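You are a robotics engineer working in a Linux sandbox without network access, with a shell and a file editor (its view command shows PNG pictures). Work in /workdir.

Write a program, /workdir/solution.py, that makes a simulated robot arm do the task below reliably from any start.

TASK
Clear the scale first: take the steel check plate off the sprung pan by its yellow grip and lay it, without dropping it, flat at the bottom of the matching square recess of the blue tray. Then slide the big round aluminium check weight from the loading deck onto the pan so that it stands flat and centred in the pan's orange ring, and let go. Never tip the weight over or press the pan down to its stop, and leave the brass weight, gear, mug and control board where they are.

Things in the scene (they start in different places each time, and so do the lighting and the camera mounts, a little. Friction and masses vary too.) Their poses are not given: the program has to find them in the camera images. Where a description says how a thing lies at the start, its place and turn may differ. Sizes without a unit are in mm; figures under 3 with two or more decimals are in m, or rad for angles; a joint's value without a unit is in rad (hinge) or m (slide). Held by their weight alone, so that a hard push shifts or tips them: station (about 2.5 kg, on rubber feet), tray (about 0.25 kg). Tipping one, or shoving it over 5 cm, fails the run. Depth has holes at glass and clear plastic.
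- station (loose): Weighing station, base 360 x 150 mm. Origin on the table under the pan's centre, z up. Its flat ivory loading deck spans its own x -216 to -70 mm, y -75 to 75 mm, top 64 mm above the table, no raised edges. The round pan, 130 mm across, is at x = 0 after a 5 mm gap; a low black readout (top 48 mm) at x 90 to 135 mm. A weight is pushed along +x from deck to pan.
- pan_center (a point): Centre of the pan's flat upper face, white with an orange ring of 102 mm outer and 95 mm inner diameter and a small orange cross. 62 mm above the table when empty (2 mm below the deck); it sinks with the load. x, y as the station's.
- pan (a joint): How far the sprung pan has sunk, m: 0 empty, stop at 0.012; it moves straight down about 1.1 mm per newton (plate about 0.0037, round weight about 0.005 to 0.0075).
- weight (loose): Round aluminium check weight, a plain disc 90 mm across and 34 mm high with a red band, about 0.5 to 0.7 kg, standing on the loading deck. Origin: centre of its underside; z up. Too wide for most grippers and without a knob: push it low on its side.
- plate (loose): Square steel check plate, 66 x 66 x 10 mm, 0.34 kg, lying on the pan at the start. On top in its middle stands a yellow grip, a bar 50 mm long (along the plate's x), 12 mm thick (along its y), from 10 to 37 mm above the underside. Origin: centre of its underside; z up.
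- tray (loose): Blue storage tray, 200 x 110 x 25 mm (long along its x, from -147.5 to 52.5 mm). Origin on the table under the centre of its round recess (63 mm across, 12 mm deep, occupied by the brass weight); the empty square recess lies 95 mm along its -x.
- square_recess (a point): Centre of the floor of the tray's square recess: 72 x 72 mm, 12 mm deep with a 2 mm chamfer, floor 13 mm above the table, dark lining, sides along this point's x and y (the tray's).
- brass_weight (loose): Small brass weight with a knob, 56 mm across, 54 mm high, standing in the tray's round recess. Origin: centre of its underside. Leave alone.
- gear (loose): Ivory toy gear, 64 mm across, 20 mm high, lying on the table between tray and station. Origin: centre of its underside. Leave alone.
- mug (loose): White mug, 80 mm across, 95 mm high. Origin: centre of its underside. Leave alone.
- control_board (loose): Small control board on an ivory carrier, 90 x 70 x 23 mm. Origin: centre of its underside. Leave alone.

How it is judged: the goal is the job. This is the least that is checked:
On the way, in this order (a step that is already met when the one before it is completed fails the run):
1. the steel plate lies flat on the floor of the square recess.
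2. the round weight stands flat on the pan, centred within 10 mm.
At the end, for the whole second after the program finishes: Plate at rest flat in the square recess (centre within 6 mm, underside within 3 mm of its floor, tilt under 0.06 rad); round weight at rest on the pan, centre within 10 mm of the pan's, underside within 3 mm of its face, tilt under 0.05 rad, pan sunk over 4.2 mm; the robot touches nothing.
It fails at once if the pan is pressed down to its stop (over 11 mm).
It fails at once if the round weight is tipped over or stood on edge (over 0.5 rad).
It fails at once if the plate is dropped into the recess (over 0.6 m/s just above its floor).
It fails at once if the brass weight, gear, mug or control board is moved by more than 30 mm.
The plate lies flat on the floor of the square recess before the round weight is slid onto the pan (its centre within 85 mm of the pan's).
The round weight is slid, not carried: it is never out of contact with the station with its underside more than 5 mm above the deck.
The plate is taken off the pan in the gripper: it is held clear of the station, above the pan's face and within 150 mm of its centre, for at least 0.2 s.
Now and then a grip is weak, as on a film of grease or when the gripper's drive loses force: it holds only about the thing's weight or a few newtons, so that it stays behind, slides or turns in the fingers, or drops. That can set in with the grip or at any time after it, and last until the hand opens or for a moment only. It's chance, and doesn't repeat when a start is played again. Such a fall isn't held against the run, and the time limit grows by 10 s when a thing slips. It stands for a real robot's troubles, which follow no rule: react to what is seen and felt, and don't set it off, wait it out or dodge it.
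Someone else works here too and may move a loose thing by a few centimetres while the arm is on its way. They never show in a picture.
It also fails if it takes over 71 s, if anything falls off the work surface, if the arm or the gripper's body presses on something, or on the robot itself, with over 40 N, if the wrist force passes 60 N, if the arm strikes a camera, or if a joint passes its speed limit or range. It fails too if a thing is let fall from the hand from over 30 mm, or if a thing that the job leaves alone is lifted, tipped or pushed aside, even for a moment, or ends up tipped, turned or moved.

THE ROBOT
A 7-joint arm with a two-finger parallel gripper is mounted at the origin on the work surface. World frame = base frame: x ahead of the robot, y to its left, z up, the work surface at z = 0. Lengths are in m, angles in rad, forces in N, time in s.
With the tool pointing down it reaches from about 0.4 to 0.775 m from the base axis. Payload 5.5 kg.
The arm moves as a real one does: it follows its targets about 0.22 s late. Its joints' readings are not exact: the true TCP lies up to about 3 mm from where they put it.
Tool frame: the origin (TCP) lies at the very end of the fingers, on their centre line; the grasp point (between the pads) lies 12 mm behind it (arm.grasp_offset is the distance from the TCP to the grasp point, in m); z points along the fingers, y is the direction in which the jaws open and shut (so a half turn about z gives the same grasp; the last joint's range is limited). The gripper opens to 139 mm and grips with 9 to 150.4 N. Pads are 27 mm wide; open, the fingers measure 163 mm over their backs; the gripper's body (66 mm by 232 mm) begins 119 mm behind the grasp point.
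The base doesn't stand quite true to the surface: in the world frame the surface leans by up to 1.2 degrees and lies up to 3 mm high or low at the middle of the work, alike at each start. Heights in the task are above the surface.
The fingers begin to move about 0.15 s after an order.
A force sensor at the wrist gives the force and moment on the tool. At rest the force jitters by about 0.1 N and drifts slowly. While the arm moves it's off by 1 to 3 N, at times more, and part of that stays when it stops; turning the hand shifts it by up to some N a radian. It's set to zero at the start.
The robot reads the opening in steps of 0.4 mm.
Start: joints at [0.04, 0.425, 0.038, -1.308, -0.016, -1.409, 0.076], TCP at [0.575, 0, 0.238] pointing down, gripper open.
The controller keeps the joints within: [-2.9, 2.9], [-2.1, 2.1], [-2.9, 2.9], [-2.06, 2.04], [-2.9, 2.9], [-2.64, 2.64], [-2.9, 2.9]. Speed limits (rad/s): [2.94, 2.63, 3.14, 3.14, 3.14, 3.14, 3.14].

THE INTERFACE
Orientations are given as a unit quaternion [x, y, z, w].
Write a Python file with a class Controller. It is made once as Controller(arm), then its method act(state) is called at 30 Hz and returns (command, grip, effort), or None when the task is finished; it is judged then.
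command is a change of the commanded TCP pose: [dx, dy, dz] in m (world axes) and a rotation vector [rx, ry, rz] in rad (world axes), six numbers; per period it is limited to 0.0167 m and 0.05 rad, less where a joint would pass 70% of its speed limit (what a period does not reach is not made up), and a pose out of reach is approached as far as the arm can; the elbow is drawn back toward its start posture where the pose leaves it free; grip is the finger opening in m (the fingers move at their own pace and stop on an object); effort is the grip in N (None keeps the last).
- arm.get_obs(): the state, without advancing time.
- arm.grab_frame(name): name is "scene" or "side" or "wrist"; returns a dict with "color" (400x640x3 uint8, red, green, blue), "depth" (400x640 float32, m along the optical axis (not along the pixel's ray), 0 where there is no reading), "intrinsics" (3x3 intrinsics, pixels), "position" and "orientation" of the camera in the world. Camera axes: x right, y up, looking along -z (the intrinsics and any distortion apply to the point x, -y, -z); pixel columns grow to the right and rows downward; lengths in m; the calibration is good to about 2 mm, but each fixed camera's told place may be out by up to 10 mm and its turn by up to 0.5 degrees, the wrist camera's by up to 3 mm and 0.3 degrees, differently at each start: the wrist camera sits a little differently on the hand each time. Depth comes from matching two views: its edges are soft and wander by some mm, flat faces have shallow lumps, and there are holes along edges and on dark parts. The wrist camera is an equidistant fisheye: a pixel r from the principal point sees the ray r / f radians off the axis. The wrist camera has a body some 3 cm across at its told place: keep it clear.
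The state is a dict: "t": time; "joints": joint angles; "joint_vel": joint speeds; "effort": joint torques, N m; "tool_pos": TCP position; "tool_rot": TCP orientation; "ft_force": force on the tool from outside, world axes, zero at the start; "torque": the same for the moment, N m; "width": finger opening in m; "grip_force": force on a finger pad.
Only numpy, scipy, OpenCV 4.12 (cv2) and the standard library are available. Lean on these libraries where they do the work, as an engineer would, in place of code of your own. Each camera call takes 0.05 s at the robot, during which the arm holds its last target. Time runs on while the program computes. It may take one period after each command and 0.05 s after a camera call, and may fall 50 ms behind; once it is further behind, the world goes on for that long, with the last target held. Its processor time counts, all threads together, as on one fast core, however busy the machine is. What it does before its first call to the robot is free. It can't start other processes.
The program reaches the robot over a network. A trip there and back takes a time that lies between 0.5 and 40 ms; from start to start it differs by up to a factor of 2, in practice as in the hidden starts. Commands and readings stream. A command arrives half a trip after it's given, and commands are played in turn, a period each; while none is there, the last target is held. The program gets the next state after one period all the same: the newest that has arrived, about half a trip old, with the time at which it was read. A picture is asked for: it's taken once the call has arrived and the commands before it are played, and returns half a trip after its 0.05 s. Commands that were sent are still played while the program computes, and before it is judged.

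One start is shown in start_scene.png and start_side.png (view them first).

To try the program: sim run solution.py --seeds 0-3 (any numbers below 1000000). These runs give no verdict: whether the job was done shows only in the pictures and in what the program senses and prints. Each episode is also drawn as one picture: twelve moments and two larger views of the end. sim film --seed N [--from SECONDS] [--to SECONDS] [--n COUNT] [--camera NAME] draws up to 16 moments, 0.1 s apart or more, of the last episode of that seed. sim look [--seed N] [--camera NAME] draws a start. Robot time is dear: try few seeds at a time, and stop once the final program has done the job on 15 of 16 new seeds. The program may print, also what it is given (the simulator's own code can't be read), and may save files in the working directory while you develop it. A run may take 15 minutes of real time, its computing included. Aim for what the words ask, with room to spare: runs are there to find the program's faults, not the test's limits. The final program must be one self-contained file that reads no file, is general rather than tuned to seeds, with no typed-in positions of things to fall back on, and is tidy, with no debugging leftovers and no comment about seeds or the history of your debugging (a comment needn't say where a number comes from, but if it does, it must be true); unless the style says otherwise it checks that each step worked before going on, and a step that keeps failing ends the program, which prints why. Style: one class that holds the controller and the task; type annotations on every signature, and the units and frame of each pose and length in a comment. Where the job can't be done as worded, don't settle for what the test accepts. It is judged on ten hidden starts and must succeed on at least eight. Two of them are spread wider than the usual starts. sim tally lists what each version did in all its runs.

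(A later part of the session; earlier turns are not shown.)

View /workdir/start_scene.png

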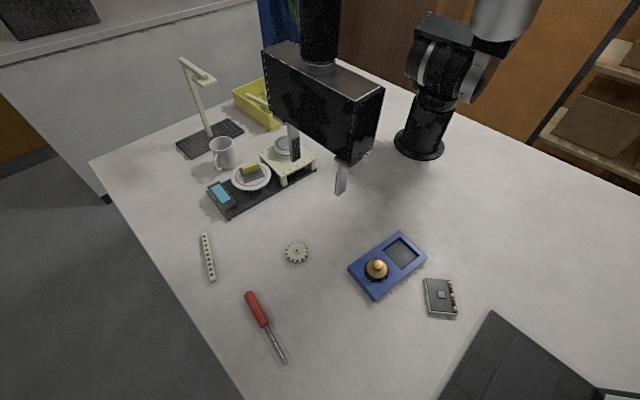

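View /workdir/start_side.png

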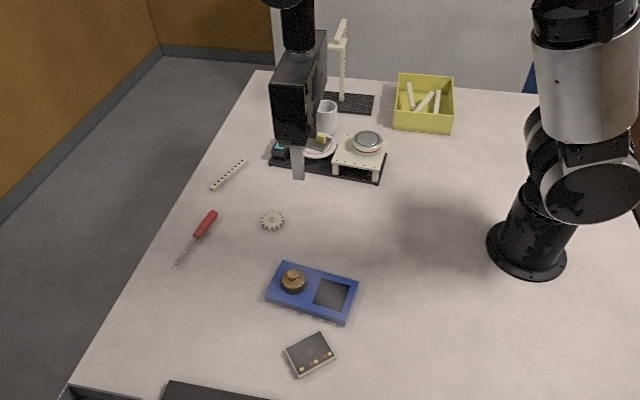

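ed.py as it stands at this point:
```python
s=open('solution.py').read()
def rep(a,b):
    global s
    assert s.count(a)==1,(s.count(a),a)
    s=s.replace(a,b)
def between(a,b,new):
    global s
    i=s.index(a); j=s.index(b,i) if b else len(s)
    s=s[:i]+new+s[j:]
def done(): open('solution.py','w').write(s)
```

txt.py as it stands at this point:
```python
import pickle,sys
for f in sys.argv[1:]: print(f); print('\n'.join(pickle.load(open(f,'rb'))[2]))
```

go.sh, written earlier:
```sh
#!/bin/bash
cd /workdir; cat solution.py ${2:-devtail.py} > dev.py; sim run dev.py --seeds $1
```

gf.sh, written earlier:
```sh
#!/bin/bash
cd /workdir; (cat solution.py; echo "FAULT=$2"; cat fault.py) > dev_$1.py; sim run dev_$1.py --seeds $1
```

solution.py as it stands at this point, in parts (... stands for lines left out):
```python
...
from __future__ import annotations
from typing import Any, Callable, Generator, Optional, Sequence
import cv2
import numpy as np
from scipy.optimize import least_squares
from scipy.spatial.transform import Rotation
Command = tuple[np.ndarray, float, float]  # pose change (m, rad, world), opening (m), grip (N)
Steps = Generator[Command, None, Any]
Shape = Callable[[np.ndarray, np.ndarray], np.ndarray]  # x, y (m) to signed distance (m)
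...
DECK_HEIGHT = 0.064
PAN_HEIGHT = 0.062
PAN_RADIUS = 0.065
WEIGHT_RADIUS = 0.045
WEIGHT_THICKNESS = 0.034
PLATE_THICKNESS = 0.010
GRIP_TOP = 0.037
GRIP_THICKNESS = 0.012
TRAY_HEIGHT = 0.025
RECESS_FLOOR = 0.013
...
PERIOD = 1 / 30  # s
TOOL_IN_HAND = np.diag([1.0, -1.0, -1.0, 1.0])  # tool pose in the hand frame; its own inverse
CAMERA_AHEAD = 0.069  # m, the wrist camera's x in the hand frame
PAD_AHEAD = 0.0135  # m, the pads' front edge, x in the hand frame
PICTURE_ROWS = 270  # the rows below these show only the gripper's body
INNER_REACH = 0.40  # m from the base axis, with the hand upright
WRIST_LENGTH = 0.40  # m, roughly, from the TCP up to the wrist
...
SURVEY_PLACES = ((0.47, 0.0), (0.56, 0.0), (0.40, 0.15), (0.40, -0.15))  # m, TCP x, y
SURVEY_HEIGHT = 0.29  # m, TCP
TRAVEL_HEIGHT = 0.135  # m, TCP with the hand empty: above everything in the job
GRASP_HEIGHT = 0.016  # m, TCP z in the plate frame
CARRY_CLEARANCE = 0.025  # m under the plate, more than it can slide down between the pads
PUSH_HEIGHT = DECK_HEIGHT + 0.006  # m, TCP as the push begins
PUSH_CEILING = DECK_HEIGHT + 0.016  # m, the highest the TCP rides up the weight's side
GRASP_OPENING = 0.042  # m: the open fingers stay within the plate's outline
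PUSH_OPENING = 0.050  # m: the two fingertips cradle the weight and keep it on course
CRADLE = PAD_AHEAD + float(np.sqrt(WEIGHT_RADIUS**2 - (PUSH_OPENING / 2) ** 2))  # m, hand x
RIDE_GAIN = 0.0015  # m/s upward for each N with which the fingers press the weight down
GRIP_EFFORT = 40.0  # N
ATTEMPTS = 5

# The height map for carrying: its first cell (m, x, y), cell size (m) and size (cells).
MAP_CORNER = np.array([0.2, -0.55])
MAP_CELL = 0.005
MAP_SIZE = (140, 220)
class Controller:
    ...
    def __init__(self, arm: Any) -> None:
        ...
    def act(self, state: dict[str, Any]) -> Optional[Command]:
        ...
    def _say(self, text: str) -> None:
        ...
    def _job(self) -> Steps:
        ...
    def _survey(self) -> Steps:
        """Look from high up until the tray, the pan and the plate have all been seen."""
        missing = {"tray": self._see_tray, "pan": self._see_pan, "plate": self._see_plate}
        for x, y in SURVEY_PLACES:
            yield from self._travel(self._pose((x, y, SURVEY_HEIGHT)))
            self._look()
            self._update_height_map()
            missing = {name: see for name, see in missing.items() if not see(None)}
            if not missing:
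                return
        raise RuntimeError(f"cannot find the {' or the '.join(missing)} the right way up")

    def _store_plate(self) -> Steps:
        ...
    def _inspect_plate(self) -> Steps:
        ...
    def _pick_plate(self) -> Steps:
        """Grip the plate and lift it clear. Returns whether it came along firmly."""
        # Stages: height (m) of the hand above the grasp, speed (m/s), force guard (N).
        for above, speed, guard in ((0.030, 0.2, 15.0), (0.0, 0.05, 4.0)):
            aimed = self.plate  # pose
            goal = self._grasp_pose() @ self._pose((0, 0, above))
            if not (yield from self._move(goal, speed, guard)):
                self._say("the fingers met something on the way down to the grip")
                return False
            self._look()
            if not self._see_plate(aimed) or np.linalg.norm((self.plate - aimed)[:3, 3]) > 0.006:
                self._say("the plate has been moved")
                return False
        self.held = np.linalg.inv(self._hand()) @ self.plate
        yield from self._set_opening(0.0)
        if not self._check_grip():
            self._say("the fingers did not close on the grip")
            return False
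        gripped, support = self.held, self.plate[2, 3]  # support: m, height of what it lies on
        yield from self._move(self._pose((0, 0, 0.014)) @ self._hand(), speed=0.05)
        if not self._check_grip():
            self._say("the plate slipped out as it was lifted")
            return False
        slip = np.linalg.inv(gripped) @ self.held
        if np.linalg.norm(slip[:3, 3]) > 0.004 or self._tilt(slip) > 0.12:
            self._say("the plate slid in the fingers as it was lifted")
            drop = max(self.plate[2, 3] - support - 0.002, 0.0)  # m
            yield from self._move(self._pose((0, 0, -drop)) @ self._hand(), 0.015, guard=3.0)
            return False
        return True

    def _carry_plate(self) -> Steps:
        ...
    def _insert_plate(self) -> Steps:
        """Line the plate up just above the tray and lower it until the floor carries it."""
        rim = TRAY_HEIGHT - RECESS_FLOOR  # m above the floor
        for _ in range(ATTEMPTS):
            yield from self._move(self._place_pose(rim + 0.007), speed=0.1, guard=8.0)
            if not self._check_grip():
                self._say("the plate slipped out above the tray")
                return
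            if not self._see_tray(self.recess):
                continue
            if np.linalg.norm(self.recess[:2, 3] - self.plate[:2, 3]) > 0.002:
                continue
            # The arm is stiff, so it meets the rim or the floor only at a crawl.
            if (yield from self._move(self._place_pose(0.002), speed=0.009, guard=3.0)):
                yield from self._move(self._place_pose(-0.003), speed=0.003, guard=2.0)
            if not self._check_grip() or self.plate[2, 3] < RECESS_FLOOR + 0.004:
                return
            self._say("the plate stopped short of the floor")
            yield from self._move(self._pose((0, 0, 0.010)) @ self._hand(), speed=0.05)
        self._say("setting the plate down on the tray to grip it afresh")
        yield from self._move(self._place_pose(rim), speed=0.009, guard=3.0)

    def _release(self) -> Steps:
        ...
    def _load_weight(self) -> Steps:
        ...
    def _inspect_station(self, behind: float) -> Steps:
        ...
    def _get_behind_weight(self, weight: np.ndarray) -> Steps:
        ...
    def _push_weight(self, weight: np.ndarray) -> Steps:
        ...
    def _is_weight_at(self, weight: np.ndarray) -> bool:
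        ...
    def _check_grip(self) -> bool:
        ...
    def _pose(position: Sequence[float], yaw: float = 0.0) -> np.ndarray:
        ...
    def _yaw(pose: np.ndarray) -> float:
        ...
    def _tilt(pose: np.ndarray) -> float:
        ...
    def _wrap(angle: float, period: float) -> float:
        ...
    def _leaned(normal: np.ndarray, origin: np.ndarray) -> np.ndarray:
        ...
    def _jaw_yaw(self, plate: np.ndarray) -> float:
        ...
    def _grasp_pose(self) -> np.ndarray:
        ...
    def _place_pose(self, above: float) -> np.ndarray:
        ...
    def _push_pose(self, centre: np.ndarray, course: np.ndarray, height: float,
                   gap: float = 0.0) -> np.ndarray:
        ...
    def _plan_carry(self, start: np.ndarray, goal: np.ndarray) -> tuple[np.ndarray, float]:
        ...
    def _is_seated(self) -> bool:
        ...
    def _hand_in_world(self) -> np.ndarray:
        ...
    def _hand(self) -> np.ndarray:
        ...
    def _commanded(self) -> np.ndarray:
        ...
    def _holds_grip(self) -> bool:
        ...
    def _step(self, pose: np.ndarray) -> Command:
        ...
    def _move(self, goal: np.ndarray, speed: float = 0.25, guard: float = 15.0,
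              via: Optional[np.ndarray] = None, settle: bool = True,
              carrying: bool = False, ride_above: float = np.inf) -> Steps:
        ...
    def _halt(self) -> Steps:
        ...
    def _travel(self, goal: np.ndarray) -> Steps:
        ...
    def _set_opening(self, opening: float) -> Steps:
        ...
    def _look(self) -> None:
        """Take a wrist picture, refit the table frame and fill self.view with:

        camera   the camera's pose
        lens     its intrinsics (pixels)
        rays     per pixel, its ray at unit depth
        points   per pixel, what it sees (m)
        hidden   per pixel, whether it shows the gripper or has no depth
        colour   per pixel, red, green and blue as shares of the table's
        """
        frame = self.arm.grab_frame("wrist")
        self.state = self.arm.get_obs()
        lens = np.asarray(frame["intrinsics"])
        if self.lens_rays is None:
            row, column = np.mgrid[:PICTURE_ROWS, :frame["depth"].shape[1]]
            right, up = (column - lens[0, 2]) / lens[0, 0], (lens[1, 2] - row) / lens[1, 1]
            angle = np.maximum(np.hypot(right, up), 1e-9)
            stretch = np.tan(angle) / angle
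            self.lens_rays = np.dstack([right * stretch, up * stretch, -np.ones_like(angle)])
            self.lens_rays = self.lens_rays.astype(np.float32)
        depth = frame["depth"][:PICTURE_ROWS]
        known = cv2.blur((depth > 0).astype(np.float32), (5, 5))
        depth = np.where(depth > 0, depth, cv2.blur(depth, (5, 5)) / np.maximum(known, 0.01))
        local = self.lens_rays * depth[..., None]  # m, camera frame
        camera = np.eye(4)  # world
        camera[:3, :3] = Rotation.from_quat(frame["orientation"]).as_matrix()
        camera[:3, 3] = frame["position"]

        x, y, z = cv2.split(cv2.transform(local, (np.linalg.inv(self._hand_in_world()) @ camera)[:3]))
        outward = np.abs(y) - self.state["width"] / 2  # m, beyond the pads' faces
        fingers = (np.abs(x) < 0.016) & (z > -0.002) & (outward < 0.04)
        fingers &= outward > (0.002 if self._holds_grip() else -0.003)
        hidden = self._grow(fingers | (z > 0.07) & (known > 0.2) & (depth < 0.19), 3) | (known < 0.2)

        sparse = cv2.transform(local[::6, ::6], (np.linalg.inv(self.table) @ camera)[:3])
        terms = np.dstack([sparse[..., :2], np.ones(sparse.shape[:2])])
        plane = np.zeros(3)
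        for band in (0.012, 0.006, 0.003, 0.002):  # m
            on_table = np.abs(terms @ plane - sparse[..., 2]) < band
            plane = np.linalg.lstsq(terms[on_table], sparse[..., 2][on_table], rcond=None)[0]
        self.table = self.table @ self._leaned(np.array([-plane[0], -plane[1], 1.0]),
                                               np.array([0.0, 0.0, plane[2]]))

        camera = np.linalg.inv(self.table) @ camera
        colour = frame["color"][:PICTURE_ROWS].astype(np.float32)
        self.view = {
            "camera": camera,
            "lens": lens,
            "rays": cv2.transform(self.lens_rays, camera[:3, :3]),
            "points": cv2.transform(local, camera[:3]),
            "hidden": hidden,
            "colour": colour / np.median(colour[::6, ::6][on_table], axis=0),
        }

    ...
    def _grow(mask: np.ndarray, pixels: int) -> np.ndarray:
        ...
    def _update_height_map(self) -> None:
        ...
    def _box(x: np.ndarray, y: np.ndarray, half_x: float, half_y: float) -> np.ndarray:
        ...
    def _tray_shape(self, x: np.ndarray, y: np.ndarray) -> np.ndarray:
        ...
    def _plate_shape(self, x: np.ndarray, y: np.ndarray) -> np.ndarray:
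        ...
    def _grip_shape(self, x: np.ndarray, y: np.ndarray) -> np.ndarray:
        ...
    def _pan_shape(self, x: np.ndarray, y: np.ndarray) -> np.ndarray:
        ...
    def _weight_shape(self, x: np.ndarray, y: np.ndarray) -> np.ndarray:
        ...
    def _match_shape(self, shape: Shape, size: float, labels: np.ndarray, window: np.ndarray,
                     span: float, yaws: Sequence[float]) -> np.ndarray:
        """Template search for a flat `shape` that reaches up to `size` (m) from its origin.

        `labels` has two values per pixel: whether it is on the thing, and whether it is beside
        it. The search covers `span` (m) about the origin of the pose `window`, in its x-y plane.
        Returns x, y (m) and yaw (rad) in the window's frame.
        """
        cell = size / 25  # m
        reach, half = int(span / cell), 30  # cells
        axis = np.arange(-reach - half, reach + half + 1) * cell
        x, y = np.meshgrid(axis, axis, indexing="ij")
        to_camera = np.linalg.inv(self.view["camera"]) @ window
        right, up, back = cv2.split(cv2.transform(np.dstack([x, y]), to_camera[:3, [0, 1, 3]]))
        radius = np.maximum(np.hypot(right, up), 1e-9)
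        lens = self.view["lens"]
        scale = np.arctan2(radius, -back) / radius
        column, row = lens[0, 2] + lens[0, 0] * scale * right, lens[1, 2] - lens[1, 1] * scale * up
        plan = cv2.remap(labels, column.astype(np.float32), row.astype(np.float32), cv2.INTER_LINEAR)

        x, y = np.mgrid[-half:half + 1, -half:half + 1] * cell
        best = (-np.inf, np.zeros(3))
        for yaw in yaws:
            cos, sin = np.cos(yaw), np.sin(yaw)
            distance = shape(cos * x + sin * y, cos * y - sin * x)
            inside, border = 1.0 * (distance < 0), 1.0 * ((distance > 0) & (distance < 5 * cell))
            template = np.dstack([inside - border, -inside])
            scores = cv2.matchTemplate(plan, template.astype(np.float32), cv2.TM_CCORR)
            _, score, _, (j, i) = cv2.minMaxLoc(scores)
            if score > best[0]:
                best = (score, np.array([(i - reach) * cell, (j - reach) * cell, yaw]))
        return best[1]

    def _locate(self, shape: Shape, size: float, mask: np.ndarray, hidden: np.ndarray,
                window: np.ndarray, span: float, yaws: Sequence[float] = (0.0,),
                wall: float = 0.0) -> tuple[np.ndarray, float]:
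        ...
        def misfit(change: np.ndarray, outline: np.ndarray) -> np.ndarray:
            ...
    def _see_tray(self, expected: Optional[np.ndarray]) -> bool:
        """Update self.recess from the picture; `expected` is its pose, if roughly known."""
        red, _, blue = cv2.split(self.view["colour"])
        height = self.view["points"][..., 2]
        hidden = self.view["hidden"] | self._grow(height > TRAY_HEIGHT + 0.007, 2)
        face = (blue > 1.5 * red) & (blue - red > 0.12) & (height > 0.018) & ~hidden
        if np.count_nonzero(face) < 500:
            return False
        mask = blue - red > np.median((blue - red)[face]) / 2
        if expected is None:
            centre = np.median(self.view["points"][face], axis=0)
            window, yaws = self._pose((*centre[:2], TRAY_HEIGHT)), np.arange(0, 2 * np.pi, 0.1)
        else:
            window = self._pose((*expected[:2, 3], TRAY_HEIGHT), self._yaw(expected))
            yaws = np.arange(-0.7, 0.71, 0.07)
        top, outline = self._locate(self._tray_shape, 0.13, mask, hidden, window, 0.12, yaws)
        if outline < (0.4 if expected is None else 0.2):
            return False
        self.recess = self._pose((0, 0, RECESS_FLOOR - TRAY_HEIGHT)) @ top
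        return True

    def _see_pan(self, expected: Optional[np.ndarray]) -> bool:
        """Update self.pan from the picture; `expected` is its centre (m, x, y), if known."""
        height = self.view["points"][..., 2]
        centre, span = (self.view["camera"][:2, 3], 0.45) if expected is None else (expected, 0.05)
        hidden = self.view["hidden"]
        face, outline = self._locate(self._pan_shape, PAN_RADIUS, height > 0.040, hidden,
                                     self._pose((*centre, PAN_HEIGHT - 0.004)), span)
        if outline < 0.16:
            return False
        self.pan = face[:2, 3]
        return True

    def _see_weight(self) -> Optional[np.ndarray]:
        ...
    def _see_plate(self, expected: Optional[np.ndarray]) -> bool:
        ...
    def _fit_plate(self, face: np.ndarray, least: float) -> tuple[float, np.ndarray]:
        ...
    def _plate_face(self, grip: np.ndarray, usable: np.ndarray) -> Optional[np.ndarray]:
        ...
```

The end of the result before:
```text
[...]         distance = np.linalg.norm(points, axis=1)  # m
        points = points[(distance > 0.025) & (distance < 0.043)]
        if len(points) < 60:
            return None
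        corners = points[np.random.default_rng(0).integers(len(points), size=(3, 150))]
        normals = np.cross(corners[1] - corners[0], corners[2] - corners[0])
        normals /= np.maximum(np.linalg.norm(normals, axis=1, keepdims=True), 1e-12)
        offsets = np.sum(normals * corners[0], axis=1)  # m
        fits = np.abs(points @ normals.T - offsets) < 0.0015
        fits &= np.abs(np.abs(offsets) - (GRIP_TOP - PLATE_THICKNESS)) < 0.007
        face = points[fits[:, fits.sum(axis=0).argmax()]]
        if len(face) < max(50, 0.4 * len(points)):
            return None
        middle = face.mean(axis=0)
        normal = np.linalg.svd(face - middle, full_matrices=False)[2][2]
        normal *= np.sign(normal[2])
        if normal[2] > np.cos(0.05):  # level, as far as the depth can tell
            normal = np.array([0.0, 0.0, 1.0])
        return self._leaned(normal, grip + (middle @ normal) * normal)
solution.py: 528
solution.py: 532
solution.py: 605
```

```bash
cd /workdir; python3 - <<'E'
from ed import *
rep('''            yield from self._move(self._place_pose(rim + 0.007), speed=0.1, guard=8.0)
''','''            # Stop where the fingertips would still clear the grip of a plate that slipped out.
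            yield from self._move(self._place_pose(rim + 0.018), 0.08, guard=8.0, carrying=True)
''')
rep("self._place_pose(0.002), speed=0.009, guard=3.0)","self._place_pose(0.002), 0.011, guard=3.0, carrying=True)")
rep("self._place_pose(-0.003), speed=0.003, guard=2.0)","self._place_pose(-0.003), 0.003, guard=2.0, carrying=True)")
rep("self._place_pose(rim), speed=0.009, guard=3.0)","self._place_pose(rim), 0.009, guard=3.0, carrying=True)")
rep('''            yield from self._move(self._pose((0, 0, -drop)) @ self._hand(), 0.015, guard=3.0)
''','''            lowered = self._pose((0, 0, -drop)) @ self._hand()
            yield from self._move(lowered, 0.015, guard=3.0, carrying=True)
''')
rep('''f"cannot find the {' or the '.join(missing)} the right way up"''','''f"no upright {' or '.join(missing)} in sight"''')
rep('''        x, y, z = cv2.split(cv2.transform(local, (np.linalg.inv(self._hand_in_world()) @ camera)[:3]))
''','''        mount = np.linalg.inv(self._hand_in_world()) @ camera  # camera pose, hand frame
        x, y, z = cv2.split(cv2.transform(local, mount[:3]))
''')
rep('''        hidden = self._grow(fingers | (z > 0.07) & (known > 0.2) & (depth < 0.19), 3) | (known < 0.2)
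''','''        body = (z > 0.07) & (known > 0.2) & (depth < 0.19)
        hidden = self._grow(fingers | body, 3) | (known < 0.2)
''')
rep('''        plan = cv2.remap(labels, column.astype(np.float32), row.astype(np.float32), cv2.INTER_LINEAR)''','''        plan = cv2.remap(labels, np.float32(column), np.float32(row), cv2.INTER_LINEAR)''')
rep('''        hidden = self.view["hidden"]
        face, outline = self._locate(self._pan_shape''','''        hidden = self.view["hidden"]
        face, outline = self._locate(self._pan_shape''')
done()
s=open('fault.py').read()
s=s.replace("                yield c\n","""                if not s.used and FAULT[0]=='low' and k.get('carrying') and k.get('guard')==8.0 and s._hand()[2,3]<0.085:
                    s.used=True; s.loose=6; print('inject at',s.state['t'])
                yield c
""")
open('fault.py','w').write(s)
E
awk 'length>100{print FILENAME": "FNR}' solution.py; sed -n 296,500p solution.py; mv data/r* old/; ./gf.sh 17 "('rim',)"; ./gf.sh 18 "('low',)"
```

```text
            self._say(trouble)
        return not trouble

    def _is_weight_at(self, weight: np.ndarray) -> bool:
        """Take a picture and compare it with `weight` (m, underside's centre)."""
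        if (np.linalg.inv(self._hand()) @ np.append(weight, 1.0))[0] < 0:
            return True  # pushing back toward the robot, the gripper's body hides the weight
        self._look()
        seen = self._see_weight()
        return seen is not None and bool(np.linalg.norm(seen[:2] - weight[:2]) < 0.006)

    def _check_grip(self) -> bool:
        """Take a picture; if the plate is in the hand, update self.held and self.plate."""
        self._look()
        if not self._holds_grip():
            return False
        hand = self._hand()
        if self._see_plate(hand @ self.held):
            self.held = np.linalg.inv(hand) @ self.plate
        self.held = self.held @ self._pose((0, 0, 0), -self._yaw(self.held))  # the pads square it
        self.plate = hand @ self.held
        return True

    # ------------------------------------------------------------------ where the hand goes

    @staticmethod
    def _pose(position: Sequence[float], yaw: float = 0.0) -> np.ndarray:
        """An upright pose at `position` (m), turned by `yaw` (rad) about z."""
        pose = np.eye(4)
        pose[:2, :2] = [[np.cos(yaw), -np.sin(yaw)], [np.sin(yaw), np.cos(yaw)]]
        pose[:3, 3] = position
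        return pose

    @staticmethod
    def _yaw(pose: np.ndarray) -> float:
        return float(np.arctan2(pose[1, 0], pose[0, 0]))

    @staticmethod
    def _tilt(pose: np.ndarray) -> float:
        return float(np.arccos(min(pose[2, 2], 1.0)))

    @staticmethod
    def _wrap(angle: float, period: float) -> float:
        return (angle + period / 2) % period - period / 2

    @staticmethod
    def _leaned(normal: np.ndarray, origin: np.ndarray) -> np.ndarray:
        """The pose at `origin` (m) whose z is turned the shortest way onto `normal`."""
        pose = np.eye(4)
        pose[:3, :3] = Rotation.align_vectors([normal], [[0, 0, 1]])[0].as_matrix()
        pose[:3, 3] = origin
        return pose

    def _jaw_yaw(self, plate: np.ndarray) -> float:
        """Of the two hand yaws (rad) that fit the grip, the nearer to straight ahead."""
        yaw = self._yaw(self._hand()) / 4
        return yaw + self._wrap(self._yaw(plate) - yaw, np.pi)

    def _grasp_pose(self) -> np.ndarray:
        turn = self._jaw_yaw(self.plate) - self._yaw(self.plate)
        return self.plate @ self._pose((0, 0, GRASP_HEIGHT), turn)

    def _place_pose(self, above: float) -> np.ndarray:
        """Hand pose that holds the plate square and level, `above` (m) the recess's floor."""
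        yaw = self._yaw(self.recess)
        turn = self._wrap(yaw, np.pi / 2) - yaw
        return self.recess @ self._pose((0, 0, above), turn) @ np.linalg.inv(self.held)

    def _push_pose(self, centre: np.ndarray, course: np.ndarray, height: float,
                   gap: float = 0.0) -> np.ndarray:
        """Hand pose at `height` (m), `gap` (m) short of cradling a weight at `centre` (m, x, y)."""
        course = course / np.linalg.norm(course)
        tip = centre - (CRADLE + gap) * course  # m, x, y
        yaw = float(np.arctan2(course[1], course[0]))
        if abs(yaw) > 2.0:  # beyond the wrist's range: push with the fingers' other edge
            yaw = self._wrap(yaw, np.pi)
        # Close to the base the wrist has to stay further out than the fingertips.
        lean = max(INNER_REACH - np.linalg.norm(tip), 0.0) / WRIST_LENGTH  # rad
        up = np.append(lean * tip / np.linalg.norm(tip), 1.0)
        pose = self._leaned(up, np.append(tip, height)) @ self._pose((0, 0, 0), yaw)
        return pose @ self._pose(-self.cradle_offset)

    def _plan_carry(self, start: np.ndarray, goal: np.ndarray) -> tuple[np.ndarray, float]:
        """The way from `start` to `goal` (m, x, y) that passes over the fewest things.

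        Returns its middle control point (m, x, y) and the height (m) for the plate's underside.
        """
        heights = self.height_map.copy()
        own_cell = ((start - MAP_CORNER) / MAP_CELL).astype(int)
        own = cv2.circle(np.zeros(MAP_SIZE, np.uint8), own_cell[::-1].tolist(), 10, 1, -1) > 0
        heights[own] = 0.0  # the plate itself, as it lay there
        swept = cv2.dilate(heights, cv2.getStructuringElement(cv2.MORPH_ELLIPSE, (23, 23)))
        share = np.linspace(0, 1, 40)[:, None]
        along = goal - start
        best = (np.inf, (start + goal) / 2, 0.0)
        for bow in np.linspace(-0.6, 0.6, 13):
            via = (start + goal) / 2 + bow * np.array([-along[1], along[0]])
            path = (1 - share) ** 2 * start + 2 * share * (1 - share) * via + share**2 * goal
            cells = np.clip((path - MAP_CORNER) / MAP_CELL, 0, np.subtract(MAP_SIZE, 1))
            below = swept[tuple(cells.astype(int).T)]  # m
            length = np.linalg.norm(np.diff(path, axis=0), axis=1).sum()  # m
            too_close = max(INNER_REACH + 0.02 - np.linalg.norm(path, axis=1).min(), 0.0)  # m
            cost = length * (1 + 2 * np.mean(below > 0.008)) + 5 * below.max() + 50 * too_close
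            if cost < best[0]:
                best = (cost, via, float(below.max()))
        return best[1], max(best[2], TRAY_HEIGHT) + CARRY_CLEARANCE

    def _is_seated(self) -> bool:
        offset = np.linalg.inv(self.recess) @ self.plate  # the plate's pose, recess frame
        centred = np.linalg.norm(offset[:2, 3]) < 0.005
        return bool(centred and abs(offset[2, 3]) < 0.0025 and self._tilt(offset) < 0.06)

    # ------------------------------------------------------------------ motion

    def _hand_in_world(self) -> np.ndarray:
        tool = np.eye(4)
        tool[:3, :3] = Rotation.from_quat(self.state["tool_rot"]).as_matrix()
        tool[:3, 3] = self.state["tool_pos"]
        return tool @ TOOL_IN_HAND

    def _hand(self) -> np.ndarray:
        return np.linalg.inv(self.table) @ self._hand_in_world()

    def _commanded(self) -> np.ndarray:
        return np.linalg.inv(self.table) @ self.target

    def _holds_grip(self) -> bool:
        return bool(abs(self.state["width"] - GRIP_THICKNESS) < 0.004)

    def _step(self, pose: np.ndarray) -> Command:
        """The command that takes the target toward `pose` (hand, world) in one period."""
        shift = pose[:3, 3] - self.target[:3, 3]
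        turn = Rotation.from_matrix(pose[:3, :3] @ self.target[:3, :3].T).as_rotvec()
        shift *= 0.016 / max(np.linalg.norm(shift), 0.016)
        turn *= 0.048 / max(np.linalg.norm(turn), 0.048)
        self.target[:3, 3] += shift
        self.target[:3, :3] = Rotation.from_rotvec(turn).as_matrix() @ self.target[:3, :3]
        return np.append(shift, turn), self.opening, GRIP_EFFORT

    def _move(self, goal: np.ndarray, speed: float = 0.25, guard: float = 15.0,
              via: Optional[np.ndarray] = None, settle: bool = True,
              carrying: bool = False, ride_above: float = np.inf) -> Steps:
        """Move the hand to the pose `goal` at up to `speed` (m/s), bowed toward `via` (m, x, y).

        Stops and returns False if the wrist force changes by `guard` (N), or if the hand is
        `carrying` the plate and loses it. While the upward wrist force is over `ride_above` (N)
        the hand gives way upward, so that the pads' friction cannot press a pushed thing down.
        """
        start, end = self.target.copy(), self.table @ goal  # world
        middle = (start[:3, 3] + end[:3, 3]) / 2  # m, world
        if via is not None:
            middle[:2] = via
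        length = np.linalg.norm(middle - start[:3, 3]) + np.linalg.norm(end[:3, 3] - middle)
        turn = Rotation.from_matrix(end[:3, :3] @ start[:3, :3].T).as_rotvec()
        cruise = max(length / speed, np.linalg.norm(turn) / 1.0, PERIOD)  # s
        ramp = max(int(min(cruise, 0.1 + speed) / PERIOD), 1)  # periods
        shares = np.cumsum(np.convolve(np.ones(int(np.ceil(cruise / PERIOD))), np.ones(ramp)))
        shares = np.append(shares / shares[-1], np.ones(36 if settle else 0))
        free_force = np.array(self.state["ft_force"])
        ride, headroom = 0.0, max(PUSH_CEILING - goal[2, 3], 0.0)  # m
        for share in shares:
            pressing = max(self.state["ft_force"][2] - ride_above, 0.0)  # N
            ride = min(ride + RIDE_GAIN * pressing * PERIOD, headroom)
            pose = np.eye(4)
            pose[:3, :3] = Rotation.from_rotvec(share * turn).as_matrix() @ start[:3, :3]
            pose[:3, 3] = ((1 - share) ** 2 * start[:3, 3] + 2 * share * (1 - share) * middle
                           + share**2 * end[:3, 3])
            pose[2, 3] += ride
            yield self._step(pose)
            if (np.linalg.norm(self.state["ft_force"] - free_force) > guard
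                    or (carrying and not self._holds_grip())):
                yield from self._halt()
                return False
            error = np.linalg.norm(self.state["tool_pos"] - pose[:3, 3])  # m
            twist = np.abs(self._hand_in_world() - pose)[:3, :3].max()  # rad
            resting = np.abs(self.state["joint_vel"]).max() < 0.012
            if share == 1.0 and twist < 0.004 and error < (0.002 if resting else 0.0008):
                return True
        if settle:  # out of reach: the arm's own target has stayed behind too
            self.target = self._hand_in_world()
        return True

    def _halt(self) -> Steps:
        """Take the target back to where the hand is, and let the arm come to rest."""
        here = self._hand_in_world()
        for _ in range(10):
            yield self._step(here)

    def _travel(self, goal: np.ndarray) -> Steps:
        """Move the empty hand to the pose `goal`, going across only above the things."""
        stops = [self._pose((0, 0, TRAVEL_HEIGHT - pose[2, 3])) @ pose
                 for pose in (self._commanded(), goal) if pose[2, 3] < TRAVEL_HEIGHT - 0.01]
        for pose in (*stops, goal):
            if not (yield from self._move(pose, speed=0.3, settle=pose is goal)):
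                raise RuntimeError("the hand struck something")

    def _set_opening(self, opening: float) -> Steps:
        """Order an opening (m) and wait until the fingers stand still."""
        self.opening = opening
        widths = []
        while len(widths) < 10 or (np.ptp(widths[-4:]) > 0.0005 and len(widths) < 75):
            yield self._step(self.target)
            widths.append(self.state["width"])

    # ------------------------------------------------------------------ pictures
seed 17: ran (44.58 s, 1.5 s of it while the program computed)
  peaks (forces smoothed over 0.04 s; joint_speed as a share of its limit): {'wrist_N': 16.29, 'joint_speed': 0.43}
  printed:
    data/r215727441.pkl
     13.8 s  the plate stopped short of the floor
     21.5 s  the plate lies in the recess
     36.4 s  weight 8.4 mm off centre, pan sunk 6.1 mm
     43.2 s  weight 2.6 mm off centre, pan sunk 6.1 mm
     43.2 s  done
seed 17 drawn, picture: /workdir/pics/film_23_17.png
1 run
seed 18: ran (29.38 s, 1.11 s of it while the program computed)
  peaks (forces smoothed over 0.04 s; joint_speed as a share of its limit): {'wrist_N': 6.41, 'joint_speed': 0.23}
  printed:
    data/r215801610.pkl
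    inject at 10.925
     11.5 s  the plate slipped out above the tray
     13.6 s  the plate lies in the recess
     28.0 s  weight 1.4 mm off centre, pan sunk 7.3 mm
     28.0 s  done
seed 18 drawn, picture: /workdir/pics/film_24_18.png
1 run
```

```bash
cd /workdir; python3 - <<'E'
from ed import *
rep("        yaw = self._yaw(self._hand()) / 4\n","        yaw = self._yaw(self._hand()) / 4  # favours the present turn, so noise cannot flip it\n")
rep("np.linalg.norm(turn) / 1.0, PERIOD)","np.linalg.norm(turn) / TURN_SPEED, PERIOD)")
rep("GRIP_EFFORT = 40.0  # N","TURN_SPEED = 1.0  # rad/s\nGRIP_EFFORT = 40.0  # N")
done()
E
sim run solution.py --seeds 100-107
```

```text
seed 100: ran (33.71 s, 1.02 s of it while the program computed)
  peaks (forces smoothed over 0.04 s; joint_speed as a share of its limit): {'wrist_N': 15.12, 'joint_speed': 0.33}
  printed:
     17.5 s  the plate lies in the recess
     32.4 s  weight 0.3 mm off centre, pan sunk 6.7 mm
     32.4 s  done
seed 101: ran (33.25 s, 1.18 s of it while the program computed)
  peaks (forces smoothed over 0.04 s; joint_speed as a share of its limit): {'wrist_N': 5.93, 'joint_speed': 0.23}
  printed:
     17.7 s  the plate lies in the recess
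     31.9 s  weight 0.2 mm off centre, pan sunk 7.0 mm
     31.9 s  done
seed 102: ran (33.58 s, 1.03 s of it while the program computed)
  peaks (forces smoothed over 0.04 s; joint_speed as a share of its limit): {'wrist_N': 18.62, 'joint_speed': 0.26}
  printed:
     17.8 s  the plate lies in the recess
     32.2 s  weight 0.8 mm off centre, pan sunk 6.1 mm
     32.2 s  done
seed 103: ran (32.36 s, 1.13 s of it while the program computed)
  peaks (forces smoothed over 0.04 s; joint_speed as a share of its limit): {'wrist_N': 9.91, 'joint_speed': 0.25}
  printed:
     17.2 s  the plate lies in the recess
     31.0 s  weight 0.5 mm off centre, pan sunk 6.4 mm
     31.0 s  done
seed 104: ran (33.06 s, 1.16 s of it while the program computed)
  peaks (forces smoothed over 0.04 s; joint_speed as a share of its limit): {'wrist_N': 5.68, 'joint_speed': 0.34}
  printed:
     17.0 s  the plate lies in the recess
     31.7 s  weight 0.8 mm off centre, pan sunk 6.3 mm
     31.7 s  done
seed 105: ran (44.39 s, 1.24 s of it while the program computed)
  peaks (forces smoothed over 0.04 s; joint_speed as a share of its limit): {'wrist_N': 30.87, 'joint_speed': 0.24}
  printed:
     17.9 s  the plate lies in the recess
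     25.1 s  the weight is stuck
     26.4 s  weight 128.4 mm off centre, pan sunk -2.0 mm
     30.4 s  the weight is stuck
     31.8 s  weight 123.9 mm off centre, pan sunk -2.1 mm
     43.0 s  weight 0.6 mm off centre, pan sunk 6.4 mm
     43.0 s  done
seed 106: ran (32.42 s, 1.04 s of it while the program computed)
  peaks (forces smoothed over 0.04 s; joint_speed as a share of its limit): {'wrist_N': 22.5, 'joint_speed': 0.4}
  printed:
     16.9 s  the plate lies in the recess
     31.1 s  weight 0.9 mm off centre, pan sunk 6.1 mm
     31.1 s  done
seed 107: ran (33.24 s, 1.22 s of it while the program computed)
  peaks (forces smoothed over 0.04 s; joint_speed as a share of its limit): {'wrist_N': 5.46, 'joint_speed': 0.27}
  printed:
     17.3 s  the plate lies in the recess
     31.9 s  weight 0.6 mm off centre, pan sunk 5.6 mm
     31.9 s  done
seed 100 drawn, picture: /workdir/pics/film_32_100.png
seed 101 drawn, picture: /workdir/pics/film_32_101.png
seed 102 drawn, picture: /workdir/pics/film_32_102.png
seed 103 drawn, picture: /workdir/pics/film_32_103.png
seed 104 drawn, picture: /workdir/pics/film_32_104.png
seed 105 drawn, picture: /workdir/pics/film_32_105.png
seed 106 drawn, picture: /workdir/pics/film_32_106.png
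seed 107 drawn, picture: /workdir/pics/film_32_107.png
8 run
```

```bash
cd /workdir; mv data/r* old/; ./go.sh 105; python3 txt.py data/r* | tail -45; python3 - <<'E'
import pickle,numpy as np,glob
np.set_printoptions(precision=1,suppress=True,linewidth=170)
rec,log,txt=pickle.load(open(glob.glob('data/r*')[0],'rb'))
for s,p in log:
    if 23.6<s['t']<25.4 or 34.5<s['t']<36.5: print(round(s['t'],2),p*1e3,s['tool_pos']*1e3,s['ft_force'],round(s['width']*1e3,1),round(s['grip_force'],1))
E
```

View /workdir/pics/film_32_105.png

```text
seed 105: ran (39.09 s, 1.14 s of it while the program computed)
  peaks (forces smoothed over 0.04 s; joint_speed as a share of its limit): {'wrist_N': 33.24, 'joint_speed': 0.24}
  printed:
    data/r216022430.pkl
     18.0 s  the plate lies in the recess
     24.9 s  the weight is stuck
     26.2 s  weight 129.1 mm off centre, pan sunk -2.0 mm
     37.7 s  weight 0.4 mm off centre, pan sunk 6.6 mm
     37.7 s  done
seed 105 drawn, picture: /workdir/pics/film_33_105.png
1 run
17.19 #8   move True 0.47s to [ 430.  -288.3  135. ] yaw 1.5 tilt 0.004 err [  0.2  -0.9 -31.8] dF 2.8
17.93 #8   move True 0.73s to [ 395.9 -289.5  135. ] yaw 1.5 tilt 0.000 err [ 0.1  0.1 -0.8] dF 3.2
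17.98 #9 plate True [ 430.7 -291.1   13.3] yaw 4.0 tilt 0.000
17.98 #9 tray True [ 431.  -291.1   13. ] yaw 1.4 tilt 0.000
17.98 #9 SAY the plate lies in the recess
20.83 #9   move True 2.86s to [457.3 209.3 180. ] yaw 0.0 tilt 0.000 err [ 0.2 -0.7  0.2] dF 3.3
20.88 #10 pan True [618.8 209.6]
20.88 #10 weight [485.8 195.3  65.4]
21.22 #10   move True 0.33s to [424.3 188.7 135. ] yaw 6.1 tilt 0.000 err [18.9 11.7 24.6] dF 3.2
21.98 #10   move True 0.77s to [424.3 188.7 108. ] yaw 6.1 tilt 0.000 err [ 0.1 -0.1  0.7] dF 2.1
22.04 #11 weight [485.9 195.1  65.4]
23.24 #11   move True 1.20s to [424.3 188.7  70. ] yaw 6.1 tilt 0.000 err [-0.1 -0.1  0.7] dF 1.3
23.29 #12 weight [486.  195.1  65.4]
24.23 #12   move False 0.93s to [483.6 195.1  71. ] yaw 6.1 tilt 0.000 err [-42.8  -5.4  -1.8] dF 13.4
24.89 #12   move True 0.67s to [429.6 189.7  70.9] yaw 6.2 tilt 0.003 err [0.6 0.1 0.2] dF 0.8
24.89 #12 SAY the weight is stuck
25.29 #12   move True 0.40s to [429.6 189.7 135. ] yaw 6.2 tilt 0.003 err [ -0.4   0.3 -32.1] dF 3.0
26.19 #12   move True 0.90s to [458.8 209.6 180. ] yaw 0.0 tilt 0.000 err [-0.6 -0.  -0.4] dF 3.9
26.25 #13 pan True [618.8 209.7]
26.25 #13 weight [490.7 194.2  65.3]
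26.25 #13 SAY weight 129.1 mm off centre, pan sunk -2.0 mm
26.64 #13   move True 0.39s to [429.2 186.8 135. ] yaw 6.9 tilt 0.000 err [16.9 13.6 24.2] dF 3.2
27.41 #13   move True 0.77s to [429.2 186.8 108. ] yaw 6.9 tilt 0.000 err [ 0.4 -0.   0.8] dF 2.0
27.46 #14 weight [491.3 194.1  65.4]
28.66 #14   move True 1.20s to [429.2 186.8  70. ] yaw 6.9 tilt 0.000 err [ 0.  -0.1  0.7] dF 1.4
28.71 #15 weight [491.5 194.   65.4]
30.31 #15   move True 1.60s to [483.9 193.4  71. ] yaw 6.9 tilt 0.000 err [-0.6 -0.2  1. ] dF 10.9
30.37 #16 pan True [619.5 209.9]
30.37 #16 weight [531.8 196.6  65.8]
32.37 #16   move True 2.00s to [531.9 201.9  72.8] yaw 6.9 tilt 0.000 err [-0.6 -0.3 -0.1] dF 3.1
32.42 #17 pan True [618.1 209.3]
32.42 #17 weight [580.3 204.8  63.1]
34.50 #17   move True 2.08s to [557.7 205.   73.7] yaw 6.9 tilt 0.000 err [-0.7 -0.2 -0.2] dF 1.7
34.56 #18 pan True [617.3 209.5]
34.56 #18 weight [605.6 208.3  57.6]
35.52 #18   move True 0.96s to [569.4 206.2  74.6] yaw 6.9 tilt 0.000 err [-0.7 -0.3 -0.2] dF 1.2
35.57 #19 pan True [617.9 209.5]
35.57 #19 weight [617.2 209.3  58.4]
36.29 #19   move True 0.73s to [559.5 205.   75.6] yaw 6.9 tilt 0.000 err [0.7 0.  0.3] dF 2.3
36.62 #19   move True 0.33s to [559.5 205.  135. ] yaw 6.9 tilt 0.000 err [ -1.1   0.  -35.7] dF 3.6
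37.62 #19   move True 1.00s to [547.9 209.5 180. ] yaw 0.0 tilt 0.000 err [-0.4  0.4 -0.4] dF 2.2
37.67 #20 pan True [617.2 209.3]
37.67 #20 weight [616.9 209.5  56.7]
37.67 #20 SAY weight 0.4 mm off centre, pan sunk 6.6 mm
37.67 #20 SAY done
23.62 [439.2 191.   66.7] [428.8 190.7  66.7] [-0.8  0.3  0.2] 50.0 0.0
23.66 [440.8 191.1  66.7] [430.  190.9  66.6] [-0.5 -0.3  0.4] 50.0 0.0
23.69 [442.5 191.3  66.8] [431.3 191.   66.6] [-0.9 -0.5 -0.1] 50.0 0.0
23.73 [444.1 191.5  66.8] [432.7 191.   66.5] [-0.5 -0.1  0.1] 50.0 0.0
23.76 [445.8 191.7  66.9] [434.2 191.1  66.5] [-0.6 -0.   0.6] 50.0 0.0
23.79 [447.4 191.8  66.9] [435.7 191.1  66.5] [-0.4 -0.3  0.1] 50.0 0.0
23.82 [449.1 192.   67.1] [436.7 191.1  66.4] [-4.9  1.1  3.2] 50.0 2.6
23.86 [450.7 192.2  67.4] [437.7 191.2  66.3] [-8.9  1.9  6.9] 50.0 4.1
23.89 [438.8 191.3  66.3] [438.8 191.3  66.3] [-9.9  2.   8.6] 50.0 4.6
23.93 [438.8 191.3  66.3] [440.3 191.5  66.3] [-8.8  1.6  7.2] 50.0 4.1
23.96 [438.8 191.3  66.3] [441.8 191.7  66.3] [-5.6  1.6  7. ] 50.0 3.5
23.99 [438.8 191.3  66.3] [442.5 191.7  66.1] [-6.9  2.1  9.3] 50.0 4.6
24.02 [438.8 191.3  66.3] [442.3 191.6  65.8] [-4.2  3.2  3.3] 50.0 2.5
24.06 [438.8 191.3  66.3] [442.2 191.5  65.8] [-1.9  3.7  2.6] 50.0 1.8
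24.09 [438.8 191.3  66.3] [442.  191.3  65.8] [-0.5  1.4 -0. ] 50.0 0.5
24.12 [438.8 191.3  66.3] [441.5 190.9  65.7] [-0.  -0.1 -0.3] 50.0 0.0
24.16 [438.8 191.3  66.3] [440.9 190.4  65.6] [-0.3 -0.3 -0.1] 50.0 0.0
24.19 [438.8 191.3  66.3] [440.5 190.2  65.6] [-0.2 -0.2 -0.2] 50.0 0.0
24.23 [438.5 191.3  66.3] [440.1 190.2  65.7] [ 0.1 -0.2 -0. ] 50.0 0.0
24.26 [437.7 191.2  66.4] [439.8 190.3  65.8] [-0.1 -0.3 -0. ] 50.0 0.0
24.29 [436.7 191.1  66.5] [439.6 190.5  65.9] [ 0.2 -0.1 -0.1] 50.0 0.0
24.32 [435.3 190.9  66.6] [439.4 190.6  66. ] [ 0.4 -0.1 -0.2] 50.0 0.0
24.36 [433.8 190.8  66.7] [439.2 190.7  66.1] [ 0.7 -0.1 -0.2] 50.0 0.0
24.39 [432.4 190.6  66.9] [438.8 190.8  66.2] [ 0.7 -0.4  0. ] 50.0 0.0
24.43 [431.  190.5  67. ] [438.3 190.8  66.2] [ 0.4 -0.3 -0.5] 50.0 0.0
24.46 [429.9 190.4  67.1] [437.5 190.7  66.2] [ 0.3 -0.4 -0.2] 50.0 0.0
24.49 [429.2 190.3  67.1] [436.6 190.6  66.2] [ 0.6 -0.5 -0. ] 50.0 0.0
24.52 [428.9 190.2  67.2] [435.6 190.5  66.3] [ 0.7 -0.3 -0.4] 50.0 0.0
24.56 [428.9 190.2  67.2] [434.5 190.5  66.4] [ 0.3  0.1 -0.6] 50.0 0.0
24.59 [428.9 190.2  67.2] [433.5 190.4  66.6] [ 0.1 -0.2 -0.4] 50.0 0.0
24.62 [428.9 190.2  67.2] [432.6 190.4  66.8] [-0.1 -0.  -0.1] 50.0 0.0
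24.66 [428.9 190.2  67.2] [431.8 190.5  67.1] [-0.3  0.  -0. ] 50.0 0.0
24.69 [428.9 190.2  67.2] [431.2 190.5  67.3] [-0.3  0.2  0.2] 50.0 0.0
24.73 [428.9 190.2  67.2] [430.7 190.5  67.4] [-0.2  0.2  0.4] 50.0 0.0
24.76 [428.9 190.2  67.2] [430.4 190.5  67.5] [-0.3  0.3  0. ] 50.0 0.0
24.79 [428.9 190.2  67.2] [430.1 190.5  67.6] [-0.2  0.4 -0. ] 50.0 0.0
24.82 [428.9 190.2  67.2] [429.8 190.5  67.5] [-0.2  0.1 -0. ] 50.0 0.0
24.86 [428.9 190.2  67.2] [429.6 190.4  67.4] [ 0.2  0.1 -0.5] 50.0 0.0
24.89 [428.8 190.2  68.7] [429.5 190.4  67.4] [ 0.1  0.1 -0.6] 50.0 0.0
24.93 [428.8 190.3  71.8] [429.4 190.3  67.4] [ 0.2 -0.  -0.3] 50.0 0.0
24.96 [428.8 190.3  76.3] [429.3 190.3  67.4] [ 0.2  0.1 -0.2] 50.0 0.0
24.99 [428.7 190.4  82.4] [429.2 190.2  67.5] [ 0.  -0.1 -0.6] 50.0 0.0
25.02 [428.6 190.4  90.1] [429.1 190.1  67.6] [ 0.5  0.2 -1.3] 50.0 0.0
25.06 [428.5 190.5  99.2] [428.5 189.8  68.3] [ 0.2 -0.2 -1.4] 50.0 0.0
25.09 [428.4 190.5 108.4] [427.9 189.5  69.8] [-0.  -0.2 -1.4] 50.0 0.0
25.12 [428.3 190.6 116. ] [427.4 189.3  72.4] [ 0.2 -0.8 -2.1] 50.0 0.0
25.16 [428.3 190.6 122.1] [427.1 189.4  76.1] [-0.8 -0.7 -2.3] 50.0 0.0
25.19 [428.2 190.7 126.7] [427.1 189.7  80.9] [-1.3 -1.6 -2.6] 50.0 0.0
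25.23 [428.2 190.7 129.8] [427.3 190.   86.6] [-1.1 -0.7 -0.5] 50.0 0.0
25.26 [428.2 190.7 131.3] [427.6 190.4  92.8] [-1.1 -1.  -0.7] 50.0 0.0
25.29 [429.1 191.4 132.8] [428.1 190.8  99.2] [-1.4 -1.   0.7] 50.0 0.0
25.32 [431.1 192.7 135.8] [428.6 191.1 105.4] [-0.6 -2.2  0.4] 50.0 0.0
25.36 [433.9 194.8 140.3] [429.  191.4 111.1] [-1.  -1.3  0.9] 50.0 0.0
25.39 [437.7 197.5 146.3] [429.4 191.7 116.1] [-1.4  0.2  0.8] 50.0 0.0
34.65 [557.5 205.6  71.5] [556.7 205.4  71.5] [-0.9 -0.2 -0.9] 50.0 0.8
34.68 [558.2 205.6  71.6] [556.7 205.4  71.5] [-0.9 -0.3 -1.1] 50.0 0.8
34.72 [558.8 205.7  71.7] [556.8 205.4  71.6] [-1.  -0.4 -1. ] 50.0 0.8
34.75 [559.5 205.8  71.7] [556.9 205.4  71.6] [-1.2 -0.4 -1.2] 50.0 0.8
34.78 [560.1 205.9  71.8] [557.1 205.4  71.7] [-0.9 -0.6 -1.1] 50.0 0.8
34.82 [560.8 205.9  71.9] [557.4 205.5  71.8] [-0.9 -0.4 -1.4] 50.0 0.8
34.85 [561.4 206.   71.9] [557.7 205.6  71.8] [-1.2 -0.4 -1.4] 50.0 0.8
34.88 [562.1 206.1  72. ] [558.2 205.6  71.8] [-1.1 -0.6 -1.3] 50.0 0.8
34.92 [562.7 206.1  72. ] [558.6 205.7  71.9] [-1.2 -0.6 -1.1] 50.0 0.8
34.95 [563.4 206.2  72.1] [559.2 205.8  71.9] [-1.2 -0.4 -0.5] 50.0 0.8
34.98 [564.  206.3  72.2] [559.7 205.8  71.9] [-1.3 -0.1 -0.7] 50.0 0.8
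35.02 [564.7 206.3  72.2] [560.2 205.9  71.9] [-1.5 -0.3 -1.2] 50.0 0.8
35.05 [565.3 206.4  72.3] [560.8 205.9  71.9] [-1.5  0.1 -1.6] 50.0 0.8
35.08 [566.  206.5  72.3] [561.4 205.9  71.9] [-1.2  0.2 -1.4] 50.0 0.8
35.12 [566.6 206.5  72.4] [562.  206.   71.9] [-1.   0.5 -1.6] 50.0 0.7
35.15 [567.3 206.6  72.5] [562.6 206.   71.9] [-1.1  0.3 -1.3] 50.0 0.7
35.18 [567.9 206.7  72.5] [563.2 206.1  72. ] [-1.   0.2 -1.2] 50.0 0.7
35.22 [568.4 206.7  72.6] [563.9 206.1  72.1] [-1.2 -0.2 -1.6] 50.0 0.7
35.25 [568.6 206.8  72.6] [564.5 206.2  72.1] [-0.9 -0.4 -1.8] 50.0 0.7
35.28 [568.6 206.8  72.6] [565.2 206.3  72.2] [-1.1 -0.4 -1.8] 50.0 0.7
35.32 [568.6 206.8  72.6] [565.8 206.3  72.2] [-1.  -0.4 -1.6] 50.0 0.7
35.35 [568.6 206.8  72.6] [566.4 206.4  72.3] [-0.9 -0.3 -1.4] 50.0 0.7
35.38 [568.6 206.8  72.6] [566.8 206.4  72.3] [-0.6 -0.6 -1.5] 50.0 0.7
35.42 [568.6 206.8  72.6] [567.2 206.4  72.3] [-1.  -0.2 -1.8] 50.0 0.7
35.45 [568.6 206.8  72.6] [567.5 206.5  72.3] [-0.7  0.1 -1.4] 50.0 0.7
35.48 [568.6 206.8  72.6] [567.7 206.5  72.3] [-0.9 -0.5 -1.4] 50.0 0.7
35.52 [568.2 206.7  72.6] [567.9 206.5  72.3] [-1.1 -0.6 -1.6] 50.0 0.7
35.66 [567.5 206.6  72.7] [568.3 206.6  72.6] [-1.2 -0.3 -1.3] 50.0 0.7
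35.69 [566.4 206.5  72.8] [568.4 206.6  72.6] [-1.2 -0.5 -1.4] 50.0 0.7
35.73 [565.  206.3  72.9] [568.4 206.6  72.6] [-1.1 -0.6 -1.3] 50.0 0.6
35.76 [563.6 206.2  73. ] [568.4 206.6  72.6] [-1.2 -0.4 -1.2] 50.0 0.6
35.79 [562.2 206.   73.2] [568.3 206.6  72.6] [-0.2  0.1 -0.3] 50.0 0.4
35.83 [560.8 205.8  73.3] [567.9 206.4  72.4] [0.2 0.1 0.3] 50.0 0.0
35.86 [559.7 205.7  73.4] [567.1 206.1  72.1] [-0.3 -0.1 -0.4] 50.0 0.0
35.89 [559.  205.6  73.5] [566.2 205.8  71.8] [-0.4  0.1 -1.1] 50.0 0.0
35.92 [558.6 205.6  73.5] [565.2 205.6  71.7] [-0.2 -0.1 -1.1] 50.0 0.0
35.96 [558.6 205.6  73.5] [564.2 205.4  71.8] [ 0.1 -0.4 -0.9] 50.0 0.0
35.99 [558.6 205.6  73.5] [563.2 205.3  72.1] [ 0.5  0.  -0.7] 50.0 0.0
36.02 [558.6 205.6  73.5] [562.3 205.3  72.5] [-0.  -0.2 -0.5] 50.0 0.0
36.06 [558.6 205.6  73.5] [561.6 205.3  72.9] [ 0.1 -0.3  0.3] 50.0 0.0
36.09 [558.6 205.6  73.5] [561.1 205.4  73.4] [ 0.3 -0.7  0. ] 50.0 0.0
36.12 [558.6 205.6  73.5] [560.7 205.5  73.7] [ 0.6 -0.7  0.4] 50.0 0.0
36.16 [558.6 205.6  73.5] [560.3 205.6  74. ] [ 0.6 -0.6  0.1] 50.0 0.0
36.19 [558.6 205.6  73.5] [560.  205.6  74.1] [ 0.6 -0.4  0.1] 50.0 0.0
36.23 [558.6 205.6  73.5] [559.8 205.7  74. ] [ 0.5 -0.3  0.1] 50.0 0.0
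36.26 [558.6 205.6  73.5] [559.5 205.6  73.9] [ 0.6 -0.2  0.4] 50.0 0.0
36.29 [558.6 205.6  75.5] [559.3 205.6  73.8] [ 0.5 -0.3 -0.1] 50.0 0.0
36.33 [558.6 205.6  79.4] [559.1 205.6  73.7] [ 0.3 -0.1 -0.3] 50.0 0.0
36.36 [558.5 205.6  85.4] [559.  205.5  73.6] [-0.  -0.4 -0.6] 50.0 0.0
36.39 [558.4 205.7  93.3] [559.  205.5  73.6] [ 0.5 -0.2 -0.5] 50.0 0.0
36.42 [558.3 205.8 103.2] [558.9 205.5  73.9] [ 0.7  0.3 -1.8] 50.0 0.0
36.46 [558.2 205.8 113.1] [558.2 205.2  74.9] [-0.2 -0.5 -2. ] 50.0 0.0
36.49 [558.1 205.9 121. ] [557.5 204.9  76.9] [-0.7 -0.2 -2.3] 50.0 0.0
```

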